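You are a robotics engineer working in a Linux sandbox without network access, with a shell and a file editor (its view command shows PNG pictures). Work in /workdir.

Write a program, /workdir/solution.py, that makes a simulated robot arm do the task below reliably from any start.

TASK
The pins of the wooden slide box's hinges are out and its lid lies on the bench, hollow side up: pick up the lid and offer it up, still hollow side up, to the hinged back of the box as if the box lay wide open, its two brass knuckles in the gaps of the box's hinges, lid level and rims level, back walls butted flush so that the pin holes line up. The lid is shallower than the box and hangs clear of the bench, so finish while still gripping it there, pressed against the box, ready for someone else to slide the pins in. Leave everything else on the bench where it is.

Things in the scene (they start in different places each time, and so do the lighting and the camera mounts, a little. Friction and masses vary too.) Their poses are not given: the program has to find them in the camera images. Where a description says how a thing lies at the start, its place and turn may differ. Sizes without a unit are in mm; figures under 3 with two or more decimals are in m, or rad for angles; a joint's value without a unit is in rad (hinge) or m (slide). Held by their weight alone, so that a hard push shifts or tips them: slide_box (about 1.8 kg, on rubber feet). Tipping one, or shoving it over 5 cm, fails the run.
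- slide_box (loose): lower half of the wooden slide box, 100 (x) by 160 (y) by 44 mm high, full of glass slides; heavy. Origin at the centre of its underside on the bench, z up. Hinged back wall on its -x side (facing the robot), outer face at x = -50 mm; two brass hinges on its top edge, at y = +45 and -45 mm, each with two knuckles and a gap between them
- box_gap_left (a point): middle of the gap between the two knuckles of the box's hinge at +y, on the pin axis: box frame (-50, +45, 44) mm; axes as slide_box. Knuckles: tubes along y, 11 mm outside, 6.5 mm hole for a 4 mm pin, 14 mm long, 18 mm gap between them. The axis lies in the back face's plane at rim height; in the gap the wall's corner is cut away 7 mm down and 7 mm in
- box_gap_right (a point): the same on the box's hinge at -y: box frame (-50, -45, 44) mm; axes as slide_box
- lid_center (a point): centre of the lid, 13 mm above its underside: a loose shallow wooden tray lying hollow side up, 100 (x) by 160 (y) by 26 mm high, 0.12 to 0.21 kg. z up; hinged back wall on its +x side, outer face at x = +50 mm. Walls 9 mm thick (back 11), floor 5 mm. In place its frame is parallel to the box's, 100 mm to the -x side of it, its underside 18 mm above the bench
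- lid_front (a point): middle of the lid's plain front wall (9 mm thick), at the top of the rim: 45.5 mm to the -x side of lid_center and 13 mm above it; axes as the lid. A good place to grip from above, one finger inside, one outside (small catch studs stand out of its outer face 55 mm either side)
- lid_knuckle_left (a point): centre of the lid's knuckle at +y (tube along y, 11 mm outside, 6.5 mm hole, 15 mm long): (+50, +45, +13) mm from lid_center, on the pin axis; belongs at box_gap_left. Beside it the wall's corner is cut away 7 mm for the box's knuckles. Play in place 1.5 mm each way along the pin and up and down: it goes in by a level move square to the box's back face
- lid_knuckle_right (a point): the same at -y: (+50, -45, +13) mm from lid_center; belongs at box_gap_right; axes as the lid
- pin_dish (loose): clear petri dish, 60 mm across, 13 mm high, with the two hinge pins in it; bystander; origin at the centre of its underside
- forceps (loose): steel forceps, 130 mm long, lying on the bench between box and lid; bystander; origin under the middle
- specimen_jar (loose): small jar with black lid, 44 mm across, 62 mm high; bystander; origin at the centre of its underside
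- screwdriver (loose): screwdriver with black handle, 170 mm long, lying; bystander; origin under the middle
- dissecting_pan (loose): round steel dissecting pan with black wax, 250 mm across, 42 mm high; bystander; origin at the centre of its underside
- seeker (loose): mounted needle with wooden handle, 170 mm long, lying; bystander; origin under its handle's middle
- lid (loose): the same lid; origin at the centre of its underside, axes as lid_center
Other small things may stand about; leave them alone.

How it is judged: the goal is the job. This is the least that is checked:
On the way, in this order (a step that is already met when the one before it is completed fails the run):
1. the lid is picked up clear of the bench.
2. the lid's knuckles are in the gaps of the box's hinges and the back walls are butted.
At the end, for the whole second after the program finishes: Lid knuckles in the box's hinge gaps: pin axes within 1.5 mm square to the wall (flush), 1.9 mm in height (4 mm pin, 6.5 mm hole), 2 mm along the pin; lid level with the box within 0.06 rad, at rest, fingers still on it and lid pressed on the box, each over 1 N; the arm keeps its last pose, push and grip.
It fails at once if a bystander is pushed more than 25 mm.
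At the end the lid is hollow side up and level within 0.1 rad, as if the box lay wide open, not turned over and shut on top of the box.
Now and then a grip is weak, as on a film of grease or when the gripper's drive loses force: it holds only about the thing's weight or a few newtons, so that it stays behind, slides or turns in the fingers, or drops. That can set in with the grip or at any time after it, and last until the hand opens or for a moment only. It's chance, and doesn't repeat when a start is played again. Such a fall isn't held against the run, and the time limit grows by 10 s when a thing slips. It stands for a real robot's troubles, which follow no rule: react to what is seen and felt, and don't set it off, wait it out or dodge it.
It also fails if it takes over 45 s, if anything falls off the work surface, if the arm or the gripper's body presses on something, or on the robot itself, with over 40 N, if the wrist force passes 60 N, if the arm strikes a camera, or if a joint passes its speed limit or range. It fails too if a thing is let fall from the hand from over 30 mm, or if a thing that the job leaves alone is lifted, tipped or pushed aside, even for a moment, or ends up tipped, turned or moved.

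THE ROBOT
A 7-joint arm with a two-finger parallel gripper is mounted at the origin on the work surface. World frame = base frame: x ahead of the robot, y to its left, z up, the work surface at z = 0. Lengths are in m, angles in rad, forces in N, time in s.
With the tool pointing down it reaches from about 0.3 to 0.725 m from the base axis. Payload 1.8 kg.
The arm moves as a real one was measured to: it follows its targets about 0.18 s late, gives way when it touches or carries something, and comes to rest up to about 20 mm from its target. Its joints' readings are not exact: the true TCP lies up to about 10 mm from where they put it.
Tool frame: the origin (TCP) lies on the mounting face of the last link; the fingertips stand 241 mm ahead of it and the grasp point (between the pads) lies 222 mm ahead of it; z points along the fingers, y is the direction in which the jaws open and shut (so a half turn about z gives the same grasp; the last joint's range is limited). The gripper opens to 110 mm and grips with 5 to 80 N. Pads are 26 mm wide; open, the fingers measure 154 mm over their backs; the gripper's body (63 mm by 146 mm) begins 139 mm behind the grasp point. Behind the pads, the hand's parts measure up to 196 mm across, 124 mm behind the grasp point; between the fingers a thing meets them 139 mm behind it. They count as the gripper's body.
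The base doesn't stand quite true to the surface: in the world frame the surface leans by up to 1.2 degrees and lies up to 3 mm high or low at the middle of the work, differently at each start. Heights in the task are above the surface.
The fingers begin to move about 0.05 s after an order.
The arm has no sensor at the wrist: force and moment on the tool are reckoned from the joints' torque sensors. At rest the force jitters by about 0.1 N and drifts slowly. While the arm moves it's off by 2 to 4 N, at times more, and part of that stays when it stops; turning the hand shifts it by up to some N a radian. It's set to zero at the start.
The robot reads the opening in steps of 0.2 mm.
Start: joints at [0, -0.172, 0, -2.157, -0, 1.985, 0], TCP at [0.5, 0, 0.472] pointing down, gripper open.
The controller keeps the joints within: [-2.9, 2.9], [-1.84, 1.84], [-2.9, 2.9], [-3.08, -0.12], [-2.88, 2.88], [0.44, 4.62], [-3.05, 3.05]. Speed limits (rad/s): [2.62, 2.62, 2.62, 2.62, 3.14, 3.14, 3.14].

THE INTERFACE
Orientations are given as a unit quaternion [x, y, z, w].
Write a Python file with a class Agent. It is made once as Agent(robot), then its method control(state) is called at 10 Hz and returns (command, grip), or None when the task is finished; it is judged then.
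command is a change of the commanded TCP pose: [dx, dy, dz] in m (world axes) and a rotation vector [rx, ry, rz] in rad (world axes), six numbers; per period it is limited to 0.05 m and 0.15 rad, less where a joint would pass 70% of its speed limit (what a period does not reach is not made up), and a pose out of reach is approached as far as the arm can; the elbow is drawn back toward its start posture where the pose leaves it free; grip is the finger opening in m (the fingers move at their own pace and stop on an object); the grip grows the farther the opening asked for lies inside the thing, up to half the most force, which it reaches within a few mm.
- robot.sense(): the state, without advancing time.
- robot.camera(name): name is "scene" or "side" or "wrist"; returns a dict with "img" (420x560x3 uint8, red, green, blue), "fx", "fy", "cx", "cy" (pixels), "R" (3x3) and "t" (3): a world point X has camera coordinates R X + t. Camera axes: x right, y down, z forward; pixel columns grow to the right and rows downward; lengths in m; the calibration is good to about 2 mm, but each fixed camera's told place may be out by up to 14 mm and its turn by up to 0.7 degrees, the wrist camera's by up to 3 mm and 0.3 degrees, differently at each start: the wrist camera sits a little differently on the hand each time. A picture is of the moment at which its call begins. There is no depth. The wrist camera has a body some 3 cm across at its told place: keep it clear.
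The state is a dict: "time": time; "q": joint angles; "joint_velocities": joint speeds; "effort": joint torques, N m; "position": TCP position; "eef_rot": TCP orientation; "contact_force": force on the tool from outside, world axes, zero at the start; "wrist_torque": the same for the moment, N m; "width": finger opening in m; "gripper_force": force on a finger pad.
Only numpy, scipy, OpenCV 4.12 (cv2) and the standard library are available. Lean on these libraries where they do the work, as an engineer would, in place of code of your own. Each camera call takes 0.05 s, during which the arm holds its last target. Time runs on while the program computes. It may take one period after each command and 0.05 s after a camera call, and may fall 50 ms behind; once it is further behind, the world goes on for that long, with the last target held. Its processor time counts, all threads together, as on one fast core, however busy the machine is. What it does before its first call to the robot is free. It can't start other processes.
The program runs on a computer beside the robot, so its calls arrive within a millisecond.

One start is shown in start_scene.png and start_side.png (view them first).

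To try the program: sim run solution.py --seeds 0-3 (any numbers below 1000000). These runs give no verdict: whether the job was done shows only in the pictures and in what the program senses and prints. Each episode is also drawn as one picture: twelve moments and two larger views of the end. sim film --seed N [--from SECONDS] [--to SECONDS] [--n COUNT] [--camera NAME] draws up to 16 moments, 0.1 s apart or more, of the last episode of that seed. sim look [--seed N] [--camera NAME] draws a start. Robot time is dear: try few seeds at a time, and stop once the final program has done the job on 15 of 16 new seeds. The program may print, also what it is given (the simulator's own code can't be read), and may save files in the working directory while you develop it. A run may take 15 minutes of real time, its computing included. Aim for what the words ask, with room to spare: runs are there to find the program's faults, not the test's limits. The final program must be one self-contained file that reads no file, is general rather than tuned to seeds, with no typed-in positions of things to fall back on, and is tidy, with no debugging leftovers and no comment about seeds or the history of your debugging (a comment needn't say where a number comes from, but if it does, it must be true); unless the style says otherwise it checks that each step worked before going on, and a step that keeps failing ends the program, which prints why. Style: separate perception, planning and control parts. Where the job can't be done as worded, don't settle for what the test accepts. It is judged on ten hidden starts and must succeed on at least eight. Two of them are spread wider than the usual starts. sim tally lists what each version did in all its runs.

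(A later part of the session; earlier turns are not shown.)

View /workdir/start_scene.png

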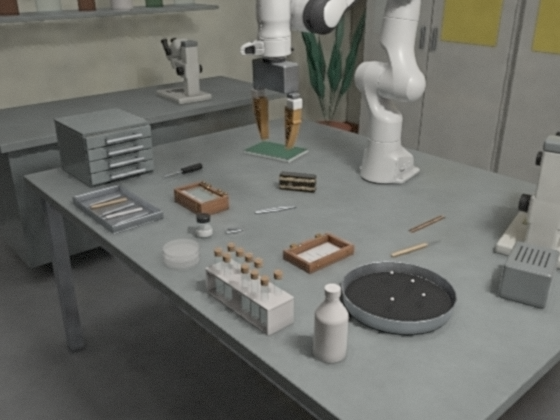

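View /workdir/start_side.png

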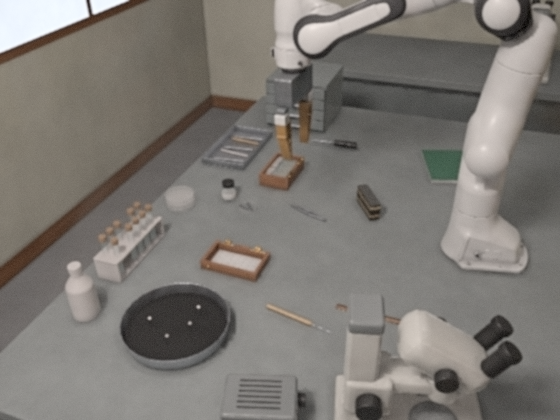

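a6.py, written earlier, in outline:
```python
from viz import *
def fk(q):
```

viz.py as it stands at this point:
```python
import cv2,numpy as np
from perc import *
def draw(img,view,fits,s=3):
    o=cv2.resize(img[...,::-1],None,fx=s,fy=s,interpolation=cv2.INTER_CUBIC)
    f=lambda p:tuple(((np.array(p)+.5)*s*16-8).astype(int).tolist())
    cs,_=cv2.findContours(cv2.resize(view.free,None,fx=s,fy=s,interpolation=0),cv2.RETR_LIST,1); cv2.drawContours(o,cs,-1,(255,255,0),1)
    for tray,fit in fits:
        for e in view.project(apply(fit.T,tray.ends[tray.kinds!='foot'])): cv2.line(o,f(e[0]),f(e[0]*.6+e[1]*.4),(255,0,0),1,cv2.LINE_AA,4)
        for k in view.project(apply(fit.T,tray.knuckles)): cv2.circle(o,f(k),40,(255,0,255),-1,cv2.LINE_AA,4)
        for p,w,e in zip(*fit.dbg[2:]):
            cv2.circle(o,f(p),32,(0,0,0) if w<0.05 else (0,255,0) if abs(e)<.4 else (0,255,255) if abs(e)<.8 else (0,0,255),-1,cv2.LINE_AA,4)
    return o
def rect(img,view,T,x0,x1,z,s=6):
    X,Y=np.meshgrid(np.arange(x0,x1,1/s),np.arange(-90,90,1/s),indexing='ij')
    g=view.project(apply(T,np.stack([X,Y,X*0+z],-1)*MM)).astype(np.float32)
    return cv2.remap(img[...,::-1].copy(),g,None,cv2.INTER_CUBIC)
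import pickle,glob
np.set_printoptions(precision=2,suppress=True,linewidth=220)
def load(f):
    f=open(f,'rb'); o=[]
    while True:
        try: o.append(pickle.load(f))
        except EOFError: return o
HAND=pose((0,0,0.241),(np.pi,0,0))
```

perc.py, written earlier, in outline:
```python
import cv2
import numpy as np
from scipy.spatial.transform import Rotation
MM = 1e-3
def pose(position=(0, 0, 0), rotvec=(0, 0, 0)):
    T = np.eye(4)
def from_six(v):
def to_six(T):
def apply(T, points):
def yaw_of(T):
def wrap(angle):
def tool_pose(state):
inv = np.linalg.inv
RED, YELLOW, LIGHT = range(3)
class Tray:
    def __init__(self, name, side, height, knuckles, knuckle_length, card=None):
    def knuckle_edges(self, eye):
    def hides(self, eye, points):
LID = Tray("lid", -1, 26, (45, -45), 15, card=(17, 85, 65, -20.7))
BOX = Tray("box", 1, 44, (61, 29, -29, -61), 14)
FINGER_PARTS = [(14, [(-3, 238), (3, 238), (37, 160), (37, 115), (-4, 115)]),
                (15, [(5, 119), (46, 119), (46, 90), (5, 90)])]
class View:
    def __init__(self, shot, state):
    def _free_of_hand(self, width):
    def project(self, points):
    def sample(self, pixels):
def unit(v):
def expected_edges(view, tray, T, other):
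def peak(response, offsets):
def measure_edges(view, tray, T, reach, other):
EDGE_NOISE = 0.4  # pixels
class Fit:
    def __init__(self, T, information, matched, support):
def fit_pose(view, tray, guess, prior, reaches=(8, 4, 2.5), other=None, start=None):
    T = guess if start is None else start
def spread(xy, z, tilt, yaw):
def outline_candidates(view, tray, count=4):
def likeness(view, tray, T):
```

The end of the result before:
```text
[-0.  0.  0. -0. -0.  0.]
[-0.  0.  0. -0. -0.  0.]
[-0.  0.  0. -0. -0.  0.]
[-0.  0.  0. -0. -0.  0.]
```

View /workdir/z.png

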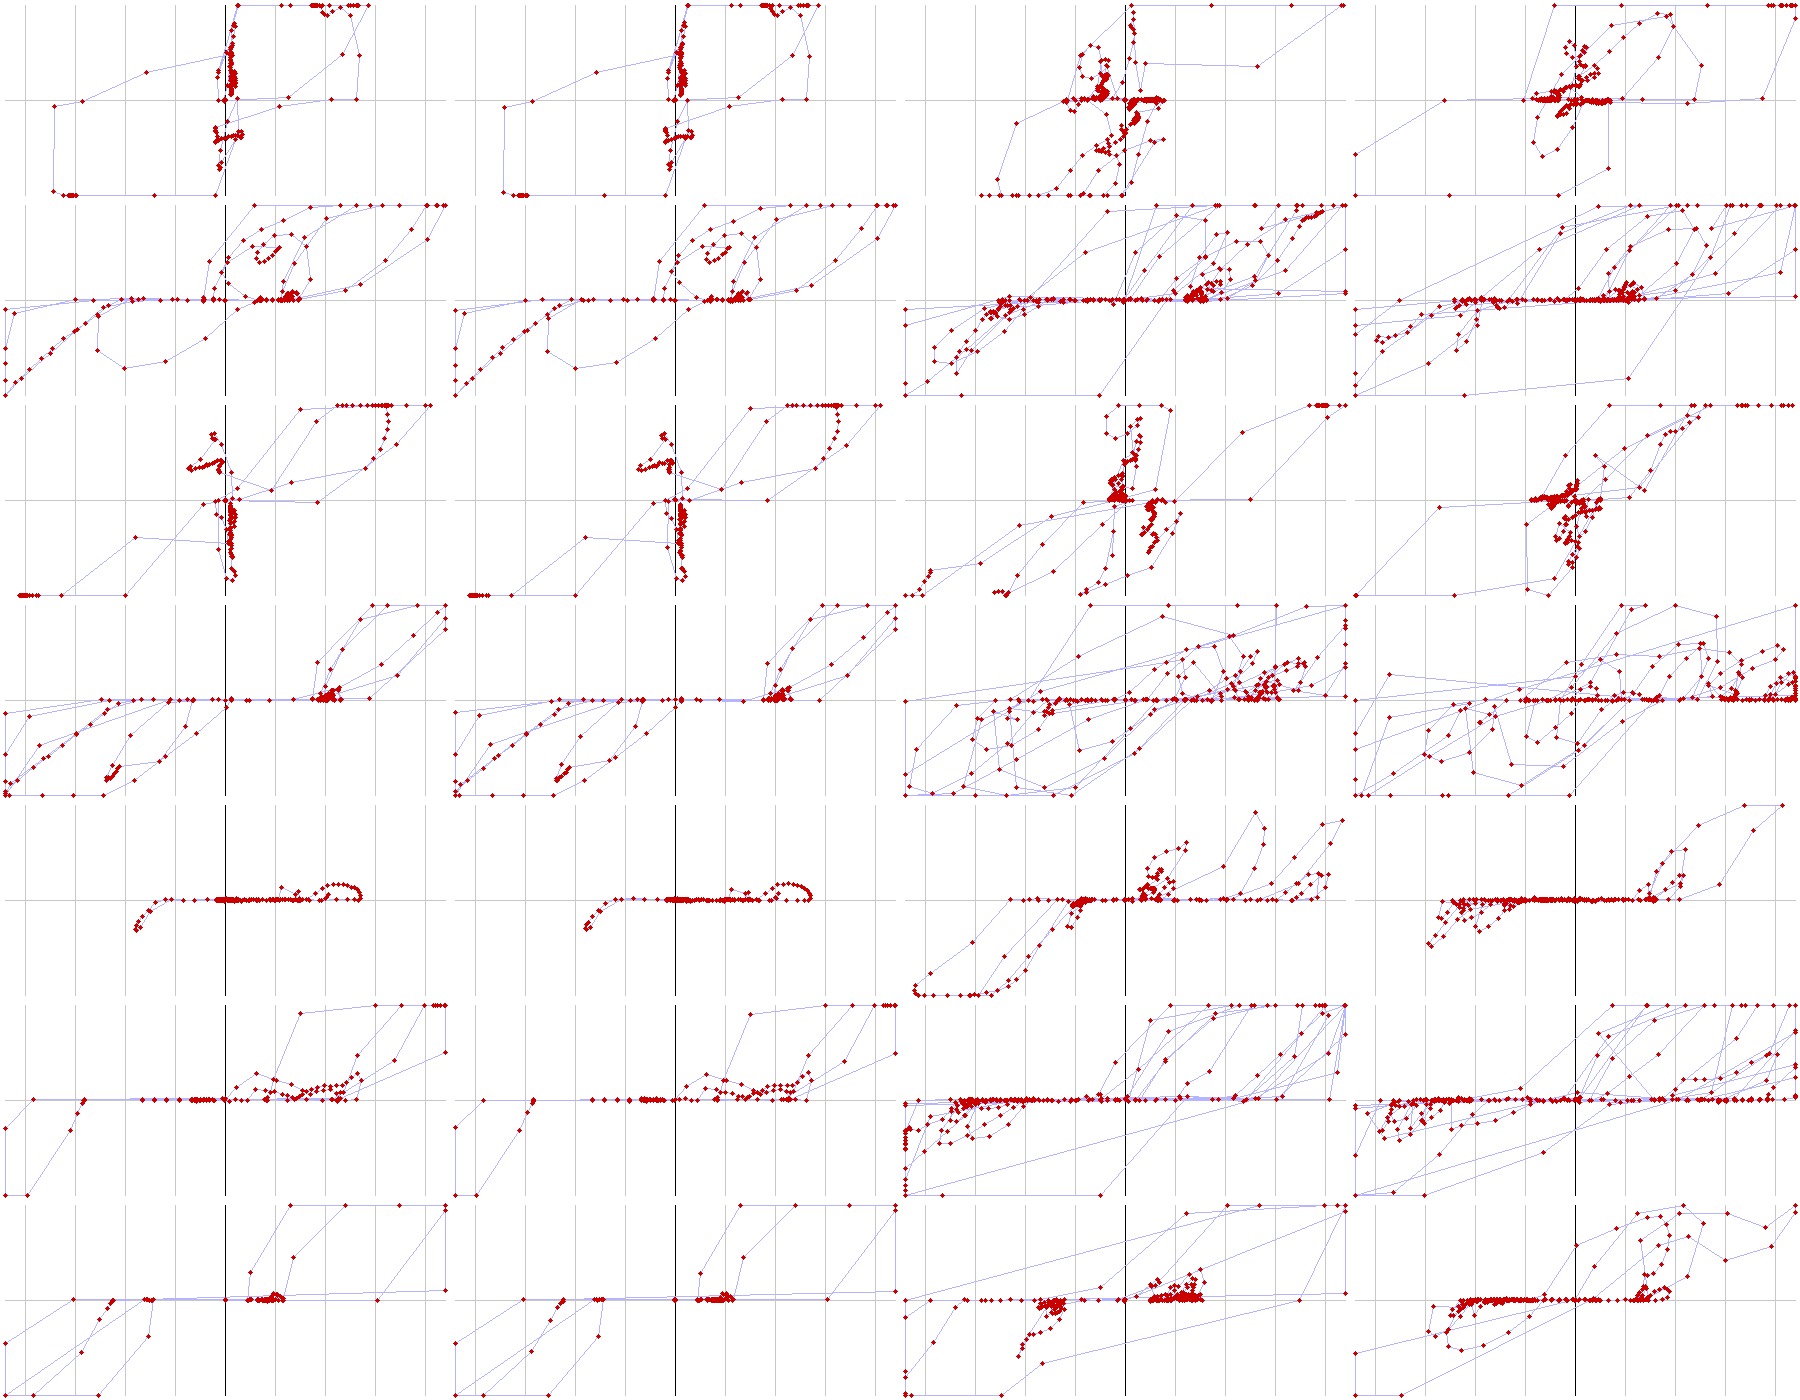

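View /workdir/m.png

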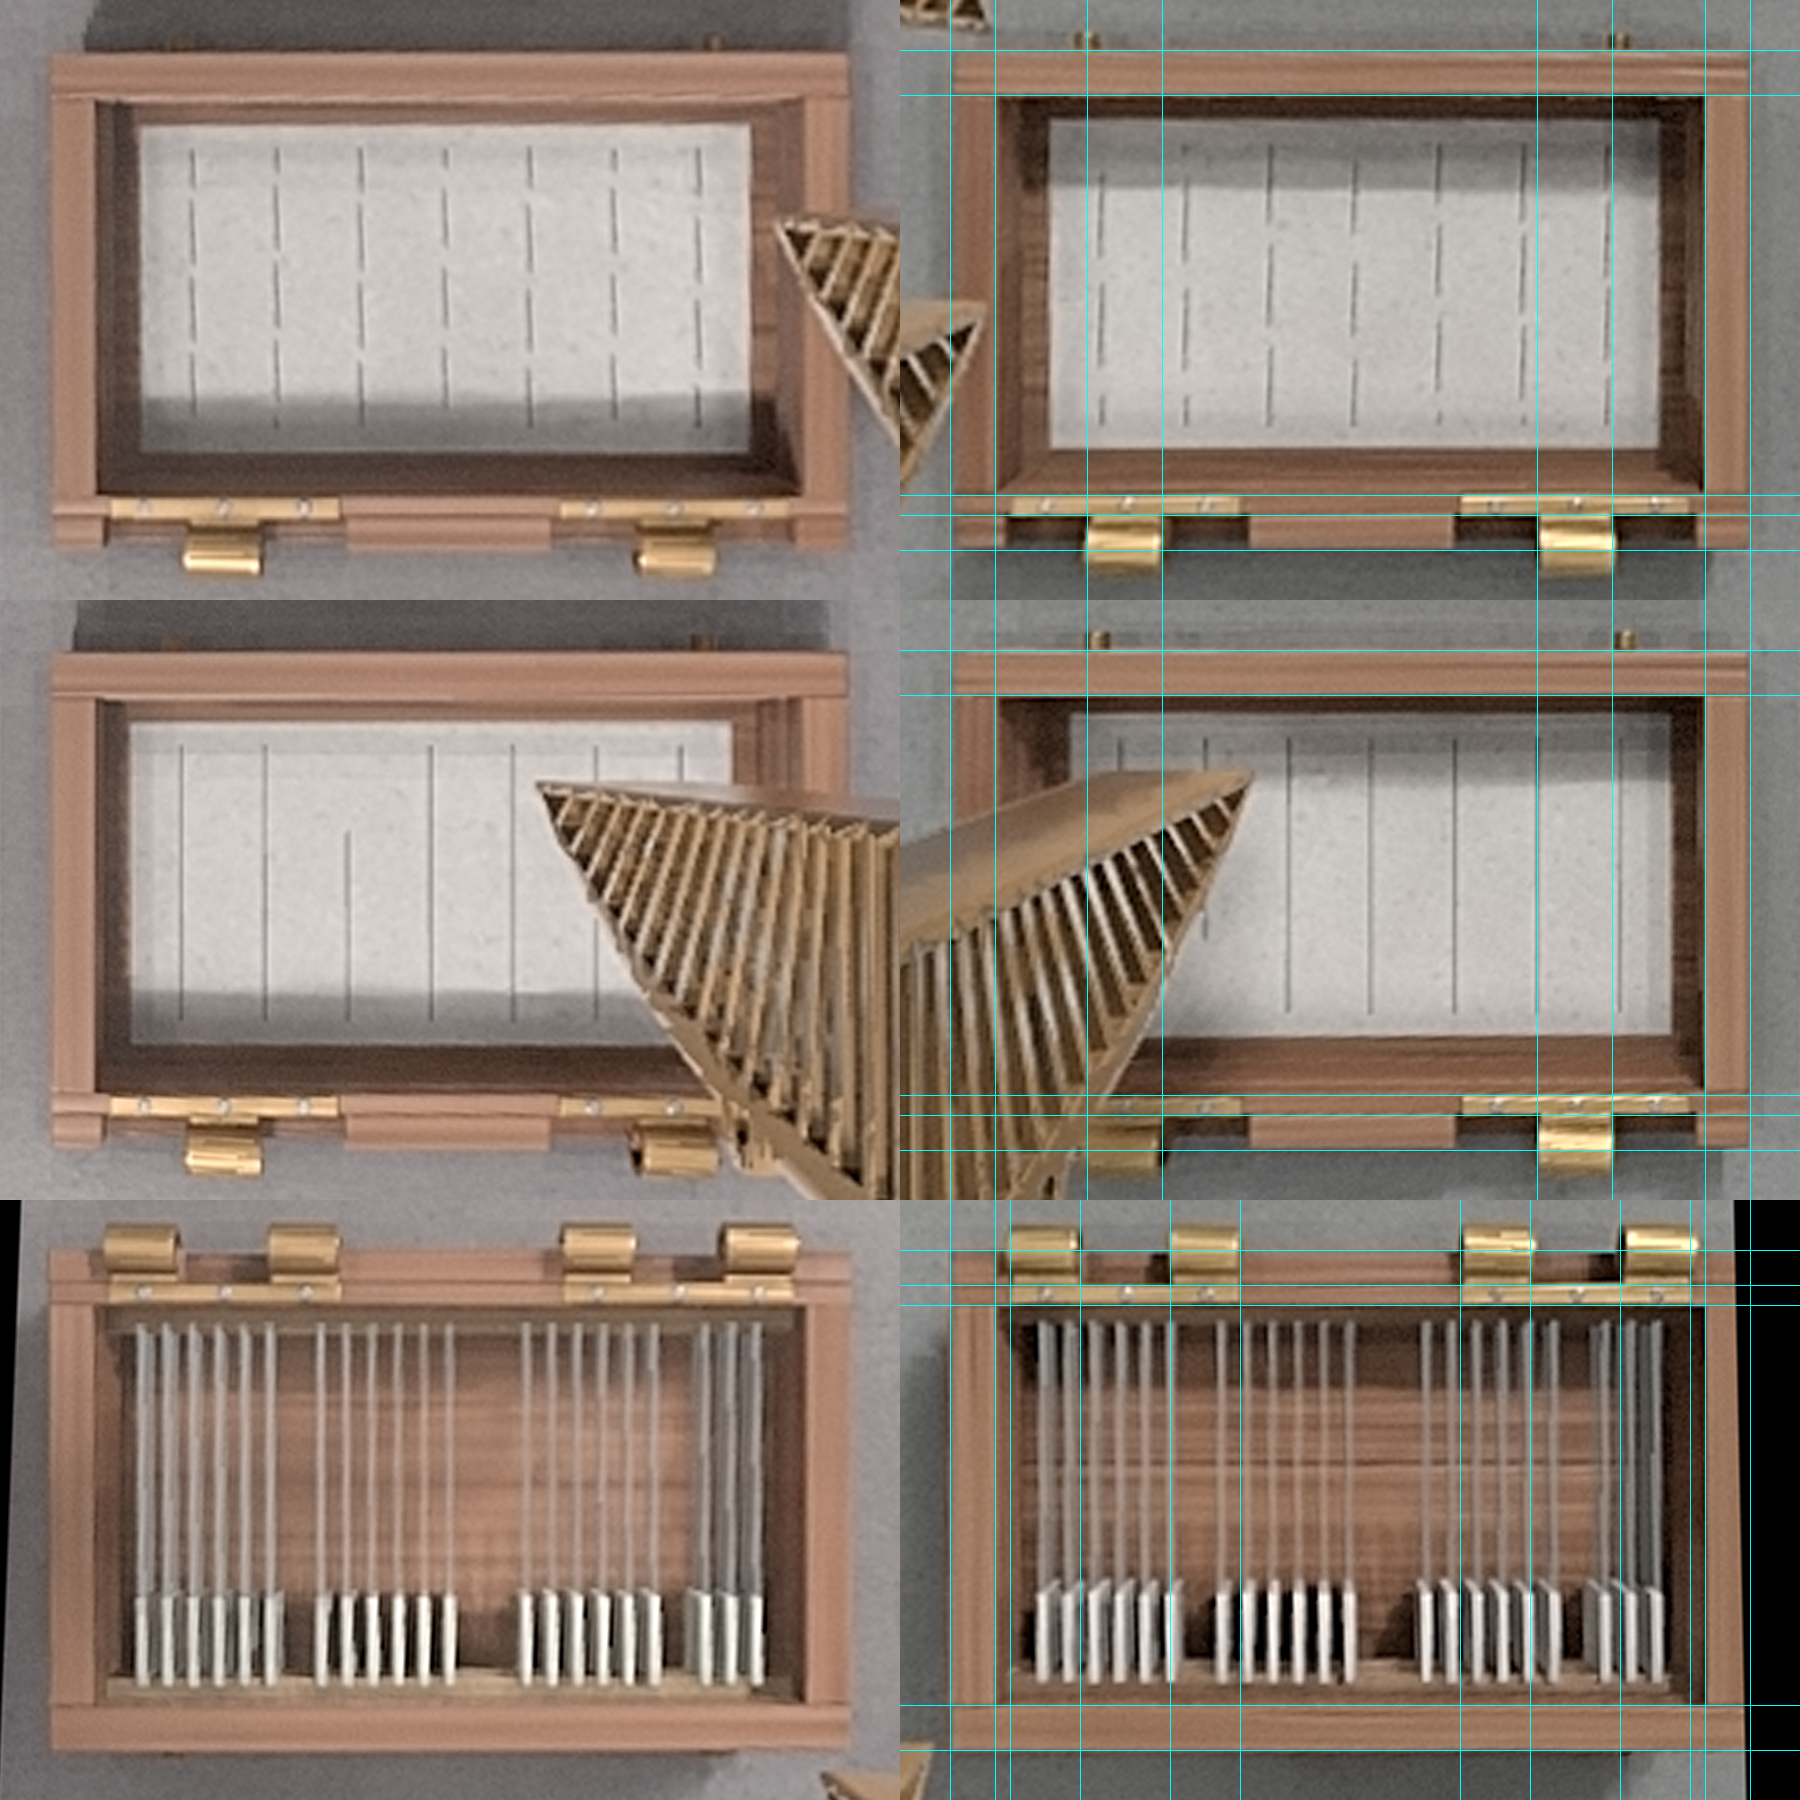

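```bash
cd /workdir; cat > a8.py <<'E'
from a6 import *
np.set_printoptions(precision=1)
tr=list(traces())[3]
T=tool_pose(tr[0][0])
for i,(st,c,*_) in enumerate(tr):
    M,J=fk(st['q'])
    e=np.r_[T[:3,3]-M[:3,3],Rotation.from_matrix(T[:3,:3]@M[:3,:3].T).as_rotvec()]
    if st['time']>19 and (st['time']<27 or i%2): print('%.2f'%st['time'],np.linalg.pinv(J)@e*1e3,(st['q']-tr[-1][0]['q'])*1e3,st['effort'][:6],st['contact_force'],apply(M,[0,0,.241])*1e3)
    if c: T=T.copy(); T[:3,3]+=c[0][:3]; T[:3,:3]=Rotation.from_rotvec(c[0][3:]).as_matrix()@T[:3,:3]
print(st['q'])
E
python3 a8.py
cat > a9.py <<'E'
from viz import *
import perc
from scipy.optimize import least_squares
D=[load(f) for f in sorted(glob.glob('d/p2*'))]
items=[]
for k in (0,1):
    items.append((BOX,View(D[k][0][2],D[k][0][1]),D[k][0][4]))
    for i in (1,2,3,4,5): items.append((LID,View(D[k][i][2],D[k][i][1]),D[k][i][3]))
r=D[0][7]; 
for i in (7,8,9,12): r=D[0][i]; items.append((BOX,View(r[2],r[1]),r[4]))
for k,f in enumerate(sorted(glob.glob('d/probe*'))):
  for n,s,c in pickle.load(open(f,'rb'))[0]:
    if n=='wrist':
      v=View(c,s)
      for t in (LID,BOX):
        f=find_tray(v,t)
        if f and f.matched>30: items.append((t,v,f.T))
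M=[];keys={}
for t,v,T in items:
    f=fit_pose(v,t,T,spread(.01,.005,.01,.05),(8,6,4,3)); P,N,F,W,_=f.dbg
    ks=[];O=[]
    for p in P:
        d=np.linalg.norm(t.ends.mean(1)-p,axis=1); j=d.argmin()
        if d[j]<1e-6:
            a=int(abs(t.out[j][1])>.5); key=(t.name,t.kinds[j],'xy'[a],round(abs(p[a])*1e3)); o=t.out[j]
        elif np.linalg.norm(t.knuckles-p,axis=1).min()<.012:
            dd=p-t.knuckles[np.linalg.norm(t.knuckles-p,axis=1).argmin()]
            key,o=((t.name,'kn','end',0),np.array([0,np.sign(dd[1]),0])) if abs(dd[1])>.003 else ((t.name,'kn','fl',0),unit(dd))
        else: key,o=('graze',),np.zeros(3)
        ks.append(keys.setdefault(key,len(keys)));O.append(o)
    M.append((t,v,f.T,P,N,F,W,np.array(ks),np.array(O)))
n=len(keys); K=list(keys)
def res(x,split=False):
    R=[]
    for i,(t,v,T,P,N,F,W,ks,O) in enumerate(M):
        d=x[2*n+1+6*i:][:6]
        px=v.project(apply(T@from_six(d*1e-3),P+O*x[ks,None]*1e-3+np.outer(x[n+ks],[0,0,1e-3])))
        u=(px-v.principal)/v.focal; px=u*(1+x[2*n]*.01*(u**2).sum(1,keepdims=True))*v.focal+v.principal
        R.append(((F-px)*N).sum(1)*np.sqrt(W))
    if split: return R
    pr=np.array([1 if k[0]=='graze' or k[1] in('card','foot') else 0 for k in K])
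    return np.concatenate(R+[x[:n]*np.where(pr,.05,.6),x[n:2*n]*np.where(pr,.2,5),x[2*n+1:]*.02])
s=least_squares(res,np.zeros(2*n+1+6*len(M)),loss='soft_l1',f_scale=.3)
R=res(s.x,True); a=np.concatenate(R); kk=np.concatenate([m[7] for m in M])
for i,k in sorted(enumerate(K),key=lambda z:z[1]): print(k,'out %.2f z %.2f'%(s.x[i],s.x[n+i]),(kk==i).sum(),'rms %.2f'%np.sqrt((a[kk==i]**2).mean()))
print('k1',s.x[2*n]*.01)
for i,m in enumerate(M): print(m[0].name,to_six(m[2]@from_six(s.x[2*n+1+6*i:][:6]*1e-3))[:3]*1e3,(m[2]@from_six(s.x[2*n+1+6*i:][:6]*1e-3))[:2,2]*1e3,np.std(R[i]).round(2))
E
python3 a9.py
```

```text
19.07 [ -3.3 -18.4   3.4  11.5  12.7 -36.7 -18.8] [-15.4 -62.7  41.9 -92.2 -13.6  18.   31.9] [  1.1 -40.8   0.4  29.2   1.9   4.9] [-9.4 -5.5 -3. ] [485.  167.4  37.1]
19.17 [ -3.8 -20.1   4.    9.8  15.7 -36.5 -20.8] [-14.4 -62.7  40.8 -91.3 -13.6  17.5  31.9] [  0.4 -40.8  -0.4  29.    1.8   4.8] [-9.5 -4.  -2.8] [485.4 167.3  37.4]
19.27 [ -4.3 -21.7   4.6   8.   18.7 -36.2 -22.8] [-13.4 -62.7  39.8 -90.6 -13.6  17.1  31.9] [  0.2 -41.   -0.6  29.1   1.9   4.8] [-9.6 -3.6 -3. ] [485.6 167.4  37.6]
19.37 [ -4.7 -23.    5.1   6.5  21.2 -35.9 -24.5] [-12.4 -63.1  38.8 -90.5 -13.   16.7  31.4] [  0.4 -41.9  -0.4  30.2   2.1   5.2] [-10.9  -4.6  -4.1] [485.7 167.4  37.8]
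19.47 [ -4.8 -23.7   5.2   5.3  21.8 -35.1 -24.8] [-11.5 -63.9  37.9 -90.5 -10.8  16.1  29.9] [  0.3 -41.   -0.5  29.    2.    4.8] [-9.7 -3.9 -3.1] [485.6 167.8  38.1]
19.57 [ -4.6 -23.9   4.9   4.1  20.8 -34.  -24.2] [-10.5 -64.8  37.  -90.5  -8.   15.3  28.1] [  0.2 -40.3  -0.6  27.9   1.8   4.4] [-8.4 -3.1 -2.3] [485.4 168.2  38.6]
19.67 [ -4.4 -23.7   4.6   2.9  19.4 -32.8 -23.3] [ -9.5 -65.7  36.1 -90.5  -5.7  14.6  26.6] [ -0.2 -39.8  -1.1  27.7   1.7   4.5] [-9.2 -2.4 -1.1] [485.3 168.6  39. ]
19.77 [ -4.2 -23.    4.3   2.9  18.1 -32.4 -22.3] [ -8.5 -66.4  35.1 -90.5  -4.1  14.2  25.5] [  0.  -39.8  -0.8  27.8   1.8   4.6] [-9.3 -3.1 -1.1] [485.3 168.8  39.3]
19.92 [ -7.7  -7.5   1.2  20.9  16.  -35.  -28.2] [ -7.  -66.8  33.6 -90.5  -3.2  14.   24.8] [  0.  -39.8  -0.8  28.2   1.9   4.7] [-9.5 -3.4 -1.3] [485.3 168.9  39.5]
20.02 [ -8.6  -0.1   0.3  29.1  15.6 -36.3 -29.4] [ -6.7 -66.8  31.8 -90.1  -3.2  14.   22.6] [ -0.8 -39.6  -1.6  29.3   1.7   4.9] [-10.5  -2.6  -2.3] [485.8 168.2  39.7]
20.12 [ -7.8   7.7   0.8  35.5  15.6 -37.  -27.8] [ -6.7 -66.8  28.1 -87.5  -3.2  13.3  18.7] [ -0.8 -39.2  -1.5  29.5   1.7   5. ] [-10.9  -2.5  -2.4] [487.7 166.7  40.6]
20.22 [ -6.1  16.3   2.1  40.   15.9 -36.  -25.3] [ -6.7 -66.7  24.1 -83.5  -3.2  11.3  14.9] [  0.4 -38.9  -0.1  30.1   2.1   5.3] [-11.2  -5.1  -2.7] [489.9 165.1  41.9]
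20.32 [ -4.4  23.4   3.4  41.7  16.1 -33.8 -22.8] [ -6.7 -65.3  21.4 -78.4  -3.2   8.9  12.4] [  0.7 -38.1   0.1  29.2   2.1   5. ] [-10.1  -5.1  -1.9] [492.1 164.2  42.9]
20.42 [ -3.4  26.3   4.3  40.5  16.2 -31.7 -21.2] [ -6.7 -60.8  20.3 -72.5  -3.2   7.4  11.3] [  1.2 -38.4   0.6  29.1   2.2   4.8] [-9.4 -5.8 -2.2] [493.8 164.2  42.8]
20.52 [ -3.1  24.4   4.8  37.4  16.2 -30.8 -20.4] [ -6.6 -53.7  20.3 -66.7  -3.2   7.3  11.1] [  0.9 -38.8   0.2  28.9   2.1   4.8] [-9.2 -4.8 -2.3] [495.  164.7  41.3]
20.62 [ -3.1  18.6   5.   33.4  16.  -30.3 -19.8] [ -6.3 -45.7  20.3 -61.8  -3.2   7.3  11.1] [  0.6 -39.3  -0.1  28.7   2.    4.7] [-9.  -3.9 -2.4] [495.5 165.1  39.1]
20.72 [ -3.2  11.2   5.   29.   15.8 -29.8 -19.4] [ -5.7 -38.8  20.3 -58.1  -3.    7.3  11.1] [  0.2 -39.5  -0.5  28.4   1.9   4.6] [-8.8 -3.2 -2. ] [495.5 165.5  36.8]
20.82 [ -3.7   6.7   4.8  26.8  15.6 -29.8 -19.4] [ -5.  -34.3  20.3 -55.8  -2.7   7.3  11.1] [  0.2 -39.5  -0.5  29.2   2.    5.3] [-11.2  -4.3  -0.4] [495.4 166.   35.4]
20.97 [ -6.1   6.9   2.7  32.1  15.  -31.6 -21.6] [ -4.3 -32.5  20.3 -54.5  -2.5   7.3  11.1] [  0.1 -39.9  -0.6  29.7   2.    5.3] [-11.3  -4.3  -1.6] [495.5 166.4  35. ]
21.07 [ -6.9   7.5   2.1  33.4  14.9 -32.4 -22.6] [ -4.3 -32.5  19.7 -52.9  -2.5   7.3  11.1] [  0.3 -39.6  -0.4  29.6   2.1   5.3] [-11.3  -5.   -1.1] [496.5 166.4  35.6]
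21.17 [ -6.9   8.5   2.2  32.7  14.8 -32.9 -23.3] [ -4.3 -32.5  17.9 -49.8  -2.3   6.9  10.5] [ -0.2 -39.4  -0.8  29.3   1.8   5.2] [-11.5  -3.7  -1.2] [498.4 165.9  36.7]
21.27 [ -6.4   9.1   2.1  32.2  12.9 -30.7 -22.9] [ -4.3 -32.2  16.6 -48.   -0.4   3.9   9.1] [ -0.3 -39.4  -1.   29.4   1.7   5.3] [-11.6  -3.5  -0.9] [498.4 165.6  37. ]
21.37 [ -6.2   8.9   1.8  32.3  11.4 -28.9 -22.4] [ -4.3 -31.3  15.9 -47.1  -0.    3.1   8.3] [ -0.8 -39.3  -1.6  29.4   1.6   5.4] [-12.2  -2.8  -0.2] [498.5 165.3  36.8]
21.47 [ -6.    8.    1.7  32.4  10.7 -28.2 -22.2] [ -4.3 -30.2  15.2 -46.3  -0.    2.9   7.8] [ -1.1 -40.3  -1.8  30.1   1.5   5.4] [-12.2  -2.1  -2.3] [498.7 164.9  36.5]
21.57 [ -5.8   6.9   1.7  32.3  10.1 -27.7 -21.8] [ -4.3 -29.1  14.6 -45.6   0.    2.9   7.2] [ -0.8 -40.9  -1.6  30.3   1.6   5.3] [-11.5  -2.2  -3.5] [498.9 164.7  36.3]
21.67 [ -5.5   5.7   1.8  32.    9.4 -27.3 -21.4] [ -4.3 -28.4  14.2 -44.9  -0.    2.9   6.8] [ -0.7 -41.3  -1.5  30.4   1.6   5.3] [-11.3  -2.2  -4.3] [499.2 164.5  36.1]
21.77 [ -5.3   4.7   1.7  31.8   8.7 -26.7 -21. ] [ -4.3 -28.1  13.9 -44.6   0.    2.9   6.5] [ -0.9 -41.1  -1.7  30.2   1.5   5.3] [-11.2  -1.8  -3.9] [499.3 164.4  36.1]
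21.87 [ -5.2   4.1   1.6  31.7   8.  -26.2 -20.7] [ -4.3 -28.   13.8 -44.4   0.    2.9   6.4] [ -0.7 -41.   -1.6  30.3   1.5   5.3] [-11.5  -2.2  -3.5] [499.4 164.3  36.1]
21.97 [ -5.    3.5   1.5  31.7   7.4 -25.7 -20.6] [ -4.3 -28.   13.8 -44.3   0.    2.9   6.4] [ -0.7 -41.1  -1.6  30.4   1.5   5.4] [-11.6  -2.3  -3.5] [499.5 164.3  36.2]
22.07 [ -4.9   3.    1.4  31.7   6.7 -25.2 -20.4] [ -4.3 -28.   13.8 -44.2  -0.    2.9   6.4] [ -0.6 -41.1  -1.6  30.3   1.4   5.4] [-11.6  -2.3  -3.2] [499.5 164.4  36.2]
22.17 [ -4.8   2.4   1.3  31.5   6.  -24.7 -20.2] [ -4.2 -28.   13.7 -43.9   0.    2.9   6.4] [ -0.5 -41.4  -1.4  30.5   1.5   5.5] [-11.7  -2.7  -3.7] [499.7 164.4  36.3]
22.27 [ -4.7   1.8   1.2  31.4   5.3 -24.2 -20. ] [ -4.  -28.   13.5 -43.9  -0.    2.9   6.4] [ -0.6 -41.6  -1.5  30.7   1.4   5.6] [-11.8  -2.5  -4.1] [499.7 164.4  36.3]
22.37 [ -4.6   1.2   1.1  31.3   4.7 -23.7 -19.9] [ -3.7 -28.   13.2 -43.9   0.    2.9   6.4] [ -0.6 -41.6  -1.6  30.7   1.4   5.5] [-11.8  -2.3  -3.9] [499.8 164.4  36.3]
22.47 [ -4.6   0.6   0.9  31.1   4.2 -23.2 -19.9] [ -3.4 -28.   12.9 -43.7  -0.    2.9   6.3] [ -0.6 -41.6  -1.6  30.6   1.3   5.5] [-11.7  -2.3  -4. ] [499.8 164.4  36.4]
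22.57 [ -4.5   0.    0.8  30.7   3.7 -22.7 -19.8] [ -3.1 -28.   12.6 -43.5  -0.    2.9   6.3] [ -0.4 -41.8  -1.3  30.7   1.4   5.6] [-11.6  -2.8  -4.2] [500.  164.4  36.5]
22.67 [ -4.5  -0.6   0.7  30.4   3.2 -22.2 -19.7] [ -2.7 -28.   12.3 -43.5   0.    2.9   6.3] [ -0.4 -42.   -1.3  30.9   1.4   5.6] [-11.7  -2.9  -4.4] [500.  164.4  36.5]
22.77 [ -4.4  -1.2   0.6  30.2   2.7 -21.7 -19.7] [ -2.4 -28.   12.  -43.4   0.    2.9   6.3] [ -0.5 -42.   -1.4  30.8   1.3   5.6] [-11.6  -2.6  -4.3] [500.  164.4  36.5]
22.87 [ -4.4  -1.8   0.5  29.9   2.3 -21.2 -19.6] [ -2.1 -28.   11.8 -43.3   0.    2.9   6.2] [ -0.7 -42.   -1.7  30.8   1.2   5.6] [-11.7  -2.1  -4.2] [500.1 164.5  36.5]
22.97 [ -4.4  -2.3   0.4  29.5   1.9 -20.7 -19.5] [ -1.9 -28.   11.5 -43.2  -0.    2.9   6.2] [ -0.3 -41.9  -1.2  30.7   1.3   5.7] [-11.7  -3.1  -3.9] [500.1 164.5  36.6]
23.07 [ -4.4  -2.3   0.4  29.3   2.  -20.7 -19.4] [ -1.6 -28.   11.2 -43.    0.    2.9   6. ] [ -0.  -41.9  -0.9  30.9   1.4   5.8] [-12.1  -3.7  -3.6] [500.3 164.5  36.7]
23.22 [ -5.5   3.4  -0.8  38.9   1.2 -23.4 -20.4] [ -1.3 -28.   10.9 -42.9  -0.    2.9   6. ] [ -0.1 -41.9  -1.1  31.1   1.4   5.9] [-12.2  -3.6  -3.7] [500.3 164.5  36.7]
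23.32 [ -5.9   6.2  -1.2  42.8   0.8 -24.6 -20.6] [ -1.3 -28.   10.5 -42.1   0.    2.9   5.7] [ -0.3 -41.8  -1.2  31.2   1.3   5.7] [-11.7  -3.2  -4.5] [500.8 164.4  37. ]
23.42 [ -5.9   8.6  -1.3  44.9   0.6 -24.8 -20.2] [ -1.3 -27.5   9.6 -39.8  -0.    1.8   4.8] [ -0.4 -42.1  -1.3  31.9   1.4   6.1] [-13.   -3.3  -4.8] [501.8 164.2  37.5]
23.52 [ -5.8  10.1  -1.6  46.3   0.3 -22.8 -18.8] [ -1.3 -26.1   9.2 -37.3   0.   -1.    3.4] [ -0.7 -42.   -1.6  32.    1.3   6.2] [-13.8  -3.   -4. ] [501.9 164.   37.5]
23.62 [ -5.9  10.4  -2.1  46.7  -0.1 -19.6 -18. ] [ -1.3 -24.2   9.1 -34.7  -0.   -3.7   3.1] [ -0.1 -42.9  -1.   32.8   1.6   6.5] [-14.3  -4.6  -5. ] [501.9 164.   37.3]
23.72 [ -6.1   9.9  -2.5  46.4  -0.5 -15.9 -17.6] [ -1.3 -22.4   9.  -32.4  -0.   -6.    3.1] [ -0.1 -42.6  -1.   32.9   1.6   6.8] [-15.3  -5.   -3.8] [501.9 164.   37.1]
23.82 [ -6.3   9.6  -2.8  46.   -0.9 -12.3 -17.3] [ -1.3 -21.2   8.9 -30.7  -0.   -7.7   3.1] [ -0.3 -42.8  -1.2  33.1   1.5   6.8] [-15.6  -4.7  -4.1] [502.  163.9  37. ]
23.92 [ -6.5   9.7  -3.2  46.1  -1.3  -9.  -17. ] [ -1.3 -20.6   8.9 -29.8   0.   -8.6   3.1] [ -0.4 -43.   -1.3  33.4   1.5   7. ] [-16.   -4.5  -4.3] [502.  163.9  37. ]
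24.02 [ -6.7  10.2  -3.6  46.8  -1.7  -6.3 -16.7] [ -1.3 -20.5   8.8 -29.6   0.   -8.8   3.1] [ -0.5 -43.2  -1.4  33.7   1.5   7.1] [-16.3  -4.4  -4.6] [502.  163.9  37. ]
24.12 [ -6.9  10.8  -4.   47.6  -2.   -3.9 -16.4] [ -1.3 -20.5   8.8 -29.6  -0.   -8.8   3.1] [ -0.6 -43.3  -1.5  33.8   1.5   7.2] [-16.5  -4.3  -4.5] [502.1 163.9  37. ]
24.22 [ -7.1  11.4  -4.4  48.5  -2.4  -1.5 -16. ] [ -1.3 -20.5   8.8 -29.5   0.   -8.8   3.1] [ -0.6 -43.3  -1.6  33.9   1.5   7.3] [-16.6  -4.4  -4.5] [502.1 163.9  37. ]
24.32 [ -7.3  11.9  -4.7  49.2  -2.8   0.9 -15.7] [ -1.3 -20.4   8.7 -29.4   0.   -8.8   3.1] [ -0.5 -43.3  -1.4  34.1   1.6   7.5] [-16.8  -4.9  -4.4] [502.2 163.9  37. ]
24.42 [ -7.1  12.   -4.6  48.9  -3.    3.3 -15.5] [ -1.3 -19.9   7.9 -28.2   0.   -8.8   3.1] [ -0.3 -42.8  -1.1  33.6   1.6   7.5] [-16.6  -5.4  -3.3] [502.8 163.6  37.2]
24.52 [ -6.6  11.5  -4.3  47.4  -3.1   5.7 -15.3] [ -1.3 -19.1   7.  -26.6   0.   -8.8   3.1] [ -1.4 -43.4  -2.3  34.2   1.3   7.8] [-17.7  -3.4  -4.2] [503.6 163.3  37.4]
24.62 [ -6.2  10.5  -4.   45.6  -3.2   8.1 -14.9] [ -1.3 -18.1   6.4 -25.2   0.   -8.8   2.8] [ -1.8 -43.1  -2.8  33.5   1.1   7.6] [-17.   -2.1  -3.7] [504.3 163.2  37.4]
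24.72 [ -5.8   9.5  -3.8  44.   -3.4  10.6 -14.3] [ -1.3 -17.5   6.2 -24.4  -0.   -8.8   2.6] [ -2.1 -43.3  -3.   34.2   1.    8.1] [-18.6  -2.3  -3.4] [504.6 163.1  37.4]
24.82 [ -5.6   9.   -3.7  42.9  -3.6  13.  -13.9] [ -1.3 -17.5   6.2 -24.3   0.   -8.8   2.6] [ -2.2 -43.4  -3.1  34.3   1.    8.2] [-18.8  -2.1  -3.5] [504.6 163.1  37.4]
24.92 [ -5.4   8.6  -3.7  42.1  -3.8  15.4 -13.5] [ -1.3 -17.5   6.2 -24.3  -0.   -8.8   2.6] [ -2.2 -43.5  -3.1  34.4   1.    8.3] [-18.8  -2.2  -3.5] [504.6 163.1  37.4]
25.02 [ -5.2   8.2  -3.7  41.3  -4.1  17.8 -13.1] [ -1.3 -17.5   6.2 -24.3   0.   -8.8   2.6] [ -2.1 -43.5  -3.   34.4   1.    8.4] [-18.8  -2.1  -3.5] [504.6 163.1  37.4]
25.12 [ -5.    7.8  -3.6  40.4  -4.3  20.2 -12.7] [ -1.3 -17.5   6.2 -24.3   0.   -8.8   2.6] [ -2.1 -43.6  -3.   34.4   1.    8.5] [-18.8  -2.2  -3.6] [504.6 163.1  37.4]
25.22 [ -4.8   7.4  -3.6  39.5  -4.5  22.6 -12.3] [ -1.3 -17.5   6.2 -24.3   0.   -8.8   2.6] [ -2.1 -43.7  -3.   34.5   0.9   8.6] [-18.9  -2.2  -3.6] [504.6 163.1  37.4]
25.32 [ -4.6   7.   -3.5  38.7  -4.8  25.1 -11.9] [ -1.3 -17.5   6.2 -24.3  -0.   -8.8   2.6] [ -2.  -43.7  -3.   34.4   0.9   8.7] [-18.9  -2.2  -3.6] [504.6 163.1  37.4]
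25.42 [ -4.4   6.7  -3.5  37.8  -5.   27.5 -11.6] [ -1.3 -17.5   6.2 -24.3  -0.   -8.8   2.6] [ -2.  -43.7  -2.9  34.3   0.9   8.7] [-18.7  -2.3  -3.5] [504.6 163.2  37.4]
25.52 [ -4.2   6.3  -3.5  37.   -5.2  29.9 -11.2] [ -1.3 -17.5   6.2 -24.3   0.   -8.8   2.6] [ -1.9 -43.7  -2.9  34.4   0.9   8.9] [-18.8  -2.3  -3.5] [504.6 163.2  37.4]
25.62 [ -4.    5.9  -3.4  36.1  -5.5  32.3 -10.8] [ -1.2 -17.5   6.2 -24.3  -0.   -8.8   2.6] [ -1.9 -43.8  -2.8  34.4   0.9   8.9] [-18.7  -2.5  -3.5] [504.6 163.2  37.4]
25.72 [ -3.8   5.5  -3.4  35.2  -5.7  34.7 -10.4] [ -1.2 -17.5   6.2 -24.3   0.   -8.8   2.6] [ -1.8 -43.7  -2.8  34.4   0.9   9. ] [-18.8  -2.5  -3.3] [504.6 163.2  37.4]
25.82 [ -3.6   5.1  -3.4  34.3  -5.9  37.2 -10. ] [ -1.2 -17.5   6.2 -24.3   0.   -8.8   2.6] [ -1.8 -43.8  -2.8  34.4   0.9   9.1] [-18.8  -2.6  -3.3] [504.6 163.2  37.4]
25.92 [-3.4  4.7 -3.4 33.5 -6.1 39.6 -9.6] [ -1.2 -17.5   6.2 -24.3   0.   -8.8   2.6] [ -1.8 -43.8  -2.8  34.3   0.9   9.2] [-18.8  -2.6  -3.3] [504.6 163.2  37.4]
26.02 [-3.2  4.3 -3.3 32.6 -6.4 41.9 -9.2] [ -1.2 -17.5   6.2 -24.3   0.   -8.7   2.6] [ -1.8 -43.7  -2.8  34.2   0.9   9.3] [-18.9  -2.7  -3. ] [504.6 163.2  37.4]
26.12 [-3.1  3.9 -3.4 31.7 -6.6 44.1 -8.9] [ -1.  -17.5   6.2 -24.3  -0.   -8.5   2.6] [ -1.5 -43.8  -2.5  34.2   0.9   9.3] [-18.9  -3.2  -3. ] [504.7 163.3  37.4]
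26.22 [-3.2  3.5 -3.6 30.8 -6.8 45.9 -8.5] [ -0.6 -17.5   6.2 -24.2   0.   -8.    2.6] [ -1.3 -44.4  -2.2  34.8   1.1   9.5] [-19.3  -4.   -4.2] [504.8 163.6  37.5]
26.32 [-3.4  3.1 -3.9 30.  -6.9 47.4 -8.2] [ -0.2 -17.5   6.2 -24.2  -0.   -7.5   2.6] [ -1.2 -44.6  -2.1  35.    1.1   9.6] [-19.5  -4.2  -4.6] [504.9 163.8  37.5]
26.42 [-3.5  3.2 -4.  30.  -6.9 45.4 -8.2] [  0.  -17.5   6.2 -24.3   0.   -5.5   2.6] [ -0.9 -44.5  -1.8  35.2   1.3   9.7] [-19.5  -5.1  -4.3] [505.5 164.1  37.6]
26.57 [-4.2  6.5 -4.4 34.9 -6.9 39.6 -9.5] [  0.  -17.5   5.9 -24.3   0.   -1.2   2.6] [ -0.7 -44.2  -1.6  34.5   1.2   9.3] [-17.9  -4.9  -4.7] [507.  164.4  37.9]
26.67 [-4.1  6.6 -4.3 34.9 -6.8 38.8 -9.6] [  0.  -17.5   5.7 -24.2  -0.   -0.4   2.6] [ -0.7 -44.7  -1.5  35.2   1.3   9.4] [-18.1  -5.   -5.6] [507.4 164.3  38. ]
26.77 [-4.1  6.6 -4.2 34.9 -6.8 38.4 -9.6] [  0.  -17.5   5.6 -24.3   0.   -0.    2.6] [ -0.5 -44.7  -1.3  35.1   1.4   9.4] [-17.7  -5.4  -5.7] [507.5 164.3  38. ]
26.87 [-4.1  6.6 -4.2 34.9 -6.8 38.4 -9.6] [  0.  -17.5   5.6 -24.3   0.   -0.    2.6] [ -0.4 -44.6  -1.2  35.1   1.4   9.4] [-17.8  -5.5  -5.6] [507.5 164.3  38. ]
26.97 [-4.1  6.6 -4.2 34.9 -6.8 38.4 -9.6] [  0.  -17.5   5.6 -24.3  -0.   -0.    2.6] [ -0.4 -44.7  -1.2  35.1   1.4   9.4] [-17.8  -5.4  -5.6] [507.5 164.3  38. ]
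27.22 [ -4.9   9.8  -4.8  39.7  -6.9  36.8 -10.8] [  0.  -17.5   5.6 -24.2  -0.   -0.    2.6] [ -0.5 -44.6  -1.3  35.2   1.4   9.3] [-17.7  -5.3  -5.6] [507.5 164.3  38. ]
27.42 [ -4.8   9.8  -4.8  39.6  -6.9  36.8 -10.9] [ -0.  -17.5   5.6 -24.2  -0.   -0.    2.6] [ -0.5 -44.6  -1.3  35.3   1.4   9.3] [-17.9  -5.3  -5.7] [507.5 164.3  38. ]
27.62 [ -4.9   9.8  -4.8  39.6  -6.9  36.8 -10.9] [  0.  -17.5   5.6 -24.2  -0.   -0.    2.6] [ -0.6 -44.6  -1.4  35.3   1.4   9.3] [-17.9  -5.2  -5.8] [507.5 164.3  38. ]
27.87 [ -5.7  13.   -5.3  44.4  -7.   35.2 -12.1] [ -0.  -17.4   5.6 -24.2  -0.   -0.    2.6] [ -0.6 -44.7  -1.4  35.4   1.4   9.3] [-18.   -5.3  -5.9] [507.6 164.3  38. ]
28.07 [ -5.2  11.   -4.7  41.1  -6.7  35.2 -12.3] [ -0.  -15.4   4.6 -20.8  -0.   -0.    2.6] [ -0.8 -44.1  -1.5  34.3   1.3   8.8] [-16.3  -4.5  -5.2] [509.  164.2  38.2]
28.27 [ -4.8   8.9  -4.3  38.   -6.6  35.2 -12.3] [  0.  -13.2   3.8 -17.6   0.   -0.    2.6] [ -1.1 -44.5  -1.8  34.8   1.2   9.1] [-17.4  -4.2  -5.4] [510.3 164.1  38.3]
28.52 [ -5.6  12.   -4.8  42.7  -6.6  33.6 -13.6] [  0.  -13.    3.8 -17.5   0.   -0.    2.6] [ -1.1 -44.3  -1.8  34.6   1.2   8.9] [-17.1  -4.1  -5.2] [510.4 164.1  38.3]
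28.72 [ -5.6  11.2  -4.8  42.2  -6.6  33.6 -13.6] [  0.  -12.3   3.7 -17.   -0.   -0.    2.6] [ -1.5 -44.1  -2.2  34.1   1.    8.6] [-16.5  -3.   -5. ] [510.4 164.1  38. ]
28.92 [ -5.6  10.8  -4.8  42.   -6.6  33.6 -13.6] [  0.  -11.9   3.7 -16.8   0.   -0.    2.6] [ -2.  -44.1  -2.7  34.3   0.9   8.7] [-17.4  -2.5  -4.9] [510.4 164.1  37.9]
29.17 [ -6.4  14.   -5.3  46.8  -6.7  32.  -14.9] [  0.  -11.8   3.7 -16.8   0.   -0.    2.6] [ -2.  -44.1  -2.7  34.4   0.9   8.7] [-17.4  -2.6  -4.9] [510.4 164.1  37.9]
29.37 [ -5.9  11.7  -4.8  42.7  -6.4  32.  -14.6] [  0.   -9.4   2.7 -12.6  -0.   -0.    2.1] [ -1.5 -44.   -2.1  33.9   1.    8.5] [-16.   -3.2  -5. ] [512.3 164.   38.2]
29.57 [ -5.5   9.   -4.4  39.1  -6.2  31.9 -14.3] [-0.  -6.7  1.9 -8.9 -0.  -0.   1.8] [ -1.6 -44.6  -2.1  34.5   1.1   8.8] [-17.1  -3.4  -5.3] [513.7 164.   38.2]
29.82 [ -6.3  12.   -4.9  43.7  -6.3  30.3 -15.6] [ 0.  -6.4  1.9 -8.6  0.  -0.   1.8] [ -1.6 -45.   -2.1  34.8   1.1   8.8] [-17.   -3.4  -6.1] [513.8 164.   38.1]
30.02 [ -6.2  11.1  -4.9  43.2  -6.2  30.3 -15.3] [ 0.  -5.6  1.9 -8.2 -0.  -0.   1.4] [ -1.7 -44.8  -2.2  34.8   1.1   8.7] [-17.4  -3.4  -5.4] [513.8 164.   37.9]
30.22 [ -6.2  10.7  -4.9  43.   -6.2  30.3 -15.2] [ 0.  -5.2  1.9 -8.   0.  -0.   1.4] [ -1.5 -44.5  -2.   34.5   1.1   8.7] [-17.2  -3.8  -4.9] [513.8 164.   37.7]
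30.47 [ -7.   13.9  -5.4  47.8  -6.3  28.7 -16.5] [ 0.  -5.2  1.8 -8.  -0.  -0.   1.4] [ -1.5 -44.4  -1.9  34.5   1.1   8.6] [-17.   -3.8  -4.9] [513.8 164.   37.7]
30.67 [ -6.5  11.6  -4.9  43.8  -5.9  28.7 -15.8] [-0.  -2.8  0.8 -3.7 -0.  -0.   0.5] [ -1.7 -44.   -2.1  33.9   1.    8.5] [-16.5  -3.3  -4.3] [515.7 163.9  38. ]
30.87 [ -6.1   8.9  -4.5  40.1  -5.7  28.6 -15.4] [0. 0. 0. 0. 0. 0. 0.] [ -1.5 -43.4  -1.9  33.2   1.    8.4] [-16.2  -3.7  -2.6] [517.1 163.9  38. ]
[ 0.3  0.2  0.  -2.2  0.   2.4 -1.1]
('box', np.str_('foot'), 'x', 0) out 0.18 z 0.25 73 rms 0.15
('box', np.str_('foot'), 'y', 80) out 0.66 z -0.05 16 rms 0.14
('box', 'kn', 'end', 0) out -0.16 z 0.00 52 rms 0.24
('box', 'kn', 'fl', 0) out -0.95 z -0.00 41 rms 0.45
('box', np.str_('rim'), 'x', 0) out 0.28 z 0.01 33 rms 0.39
('box', np.str_('rim'), 'x', 11) out 0.01 z -0.01 33 rms 0.32
('box', np.str_('rim'), 'x', 91) out 0.67 z 0.00 71 rms 0.31
('box', np.str_('rim'), 'x', 100) out 0.25 z 0.00 79 rms 0.24
('box', np.str_('rim'), 'y', 71) out 0.00 z 0.01 103 rms 0.38
('box', np.str_('rim'), 'y', 80) out 0.23 z -0.01 110 rms 0.19
('graze',) out -0.00 z -3.83 100 rms 0.24
('lid', np.str_('card'), 'x', 17) out -1.62 z -0.71 152 rms 0.08
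('lid', np.str_('card'), 'x', 85) out -0.87 z -0.94 134 rms 0.11
('lid', np.str_('card'), 'y', 65) out -0.21 z 0.62 122 rms 0.21
('lid', np.str_('foot'), 'y', 80) out -0.49 z 0.01 8 rms 0.14
('lid', 'kn', 'end', 0) out -0.22 z -0.01 37 rms 0.35
('lid', 'kn', 'fl', 0) out -0.32 z 0.04 31 rms 0.62
('lid', np.str_('rim'), 'x', 0) out 0.24 z -0.06 51 rms 0.24
('lid', np.str_('rim'), 'x', 11) out 0.50 z 0.01 53 rms 0.32
('lid', np.str_('rim'), 'x', 91) out 0.06 z 0.03 185 rms 0.22
('lid', np.str_('rim'), 'x', 100) out -0.05 z -0.01 156 rms 0.33
('lid', np.str_('rim'), 'y', 71) out 0.27 z 0.01 155 rms 0.34
('lid', np.str_('rim'), 'y', 80) out 0.18 z -0.01 188 rms 0.19
k1 0.0002714981467028707
box [ 599.58 -186.6    46.31] [ 9.45 20.12] 0.33
lid [566.65 187.03  25.29] [ 8.26 14.17] 0.3
lid [567.57 187.98  25.7 ] [-8.57 15.8 ] 0.22
lid [566.93 188.37  25.68] [-3.03 16.22] 0.26
lid [566.37 188.81  25.5 ] [-4.78 14.98] 0.26
lid [567.82 188.32  26.12] [ 3.23 18.35] 0.29
box [604.84 166.7   49.49] [-13.37   3.85] 0.31
lid [ 648.4  -209.63   28.98] [1.74 4.65] 0.14
lid [ 652.06 -208.09   30.12] [-7.02  2.52] 0.15
lid [ 652.03 -207.36   29.97] [-8.99  9.11] 0.15
lid [ 652.07 -206.73   29.95] [-6.31  8.49] 0.14
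lid [ 652.95 -207.32   30.14] [-13.04  12.56] 0.2
box [ 593.11 -187.47   47.12] [-1.44  6.65] 0.12
box [ 594.68 -183.84   42.55] [ 7.53 17.65] 0.12
box [ 593.95 -185.19   45.67] [ 2.61 15.66] 0.13
box [ 594.59 -186.54   45.09] [ 0.78 14.52] 0.19
lid [ 664.43 -204.24   35.35] [-33.58  -0.59] 0.37
box [598.19 172.6   46.24] [-15.29 -16.05] 0.22
lid [ 664.72 -209.74   34.84] [-35.91  11.14] 0.32
box [601.29 168.51  42.44] [-23.51 -27.93] 0.29
lid [ 647.16 -207.99   28.98] [1.82 7.25] 0.15
lid [ 649.26 -206.44   29.99] [-3.89 28.28] 0.17
box [614.12 182.04  51.84] [-35.93 -16.62] 0.18
lid [557.49 195.18  26.44] [ 9.24 21.61] 0.31
lid [559.99 192.02  23.47] [-10.78  38.72] 0.28
box [ 608.23 -188.68   43.57] [-9.08 34.85] 0.41
lid [573.72 201.24  28.29] [-5.04 12.54] 0.28
box [ 592.5  -191.48   41.03] [ 22.32 -32.88] 0.42
lid [577.13 204.12  22.59] [-38.26   8.53] 0.28
```

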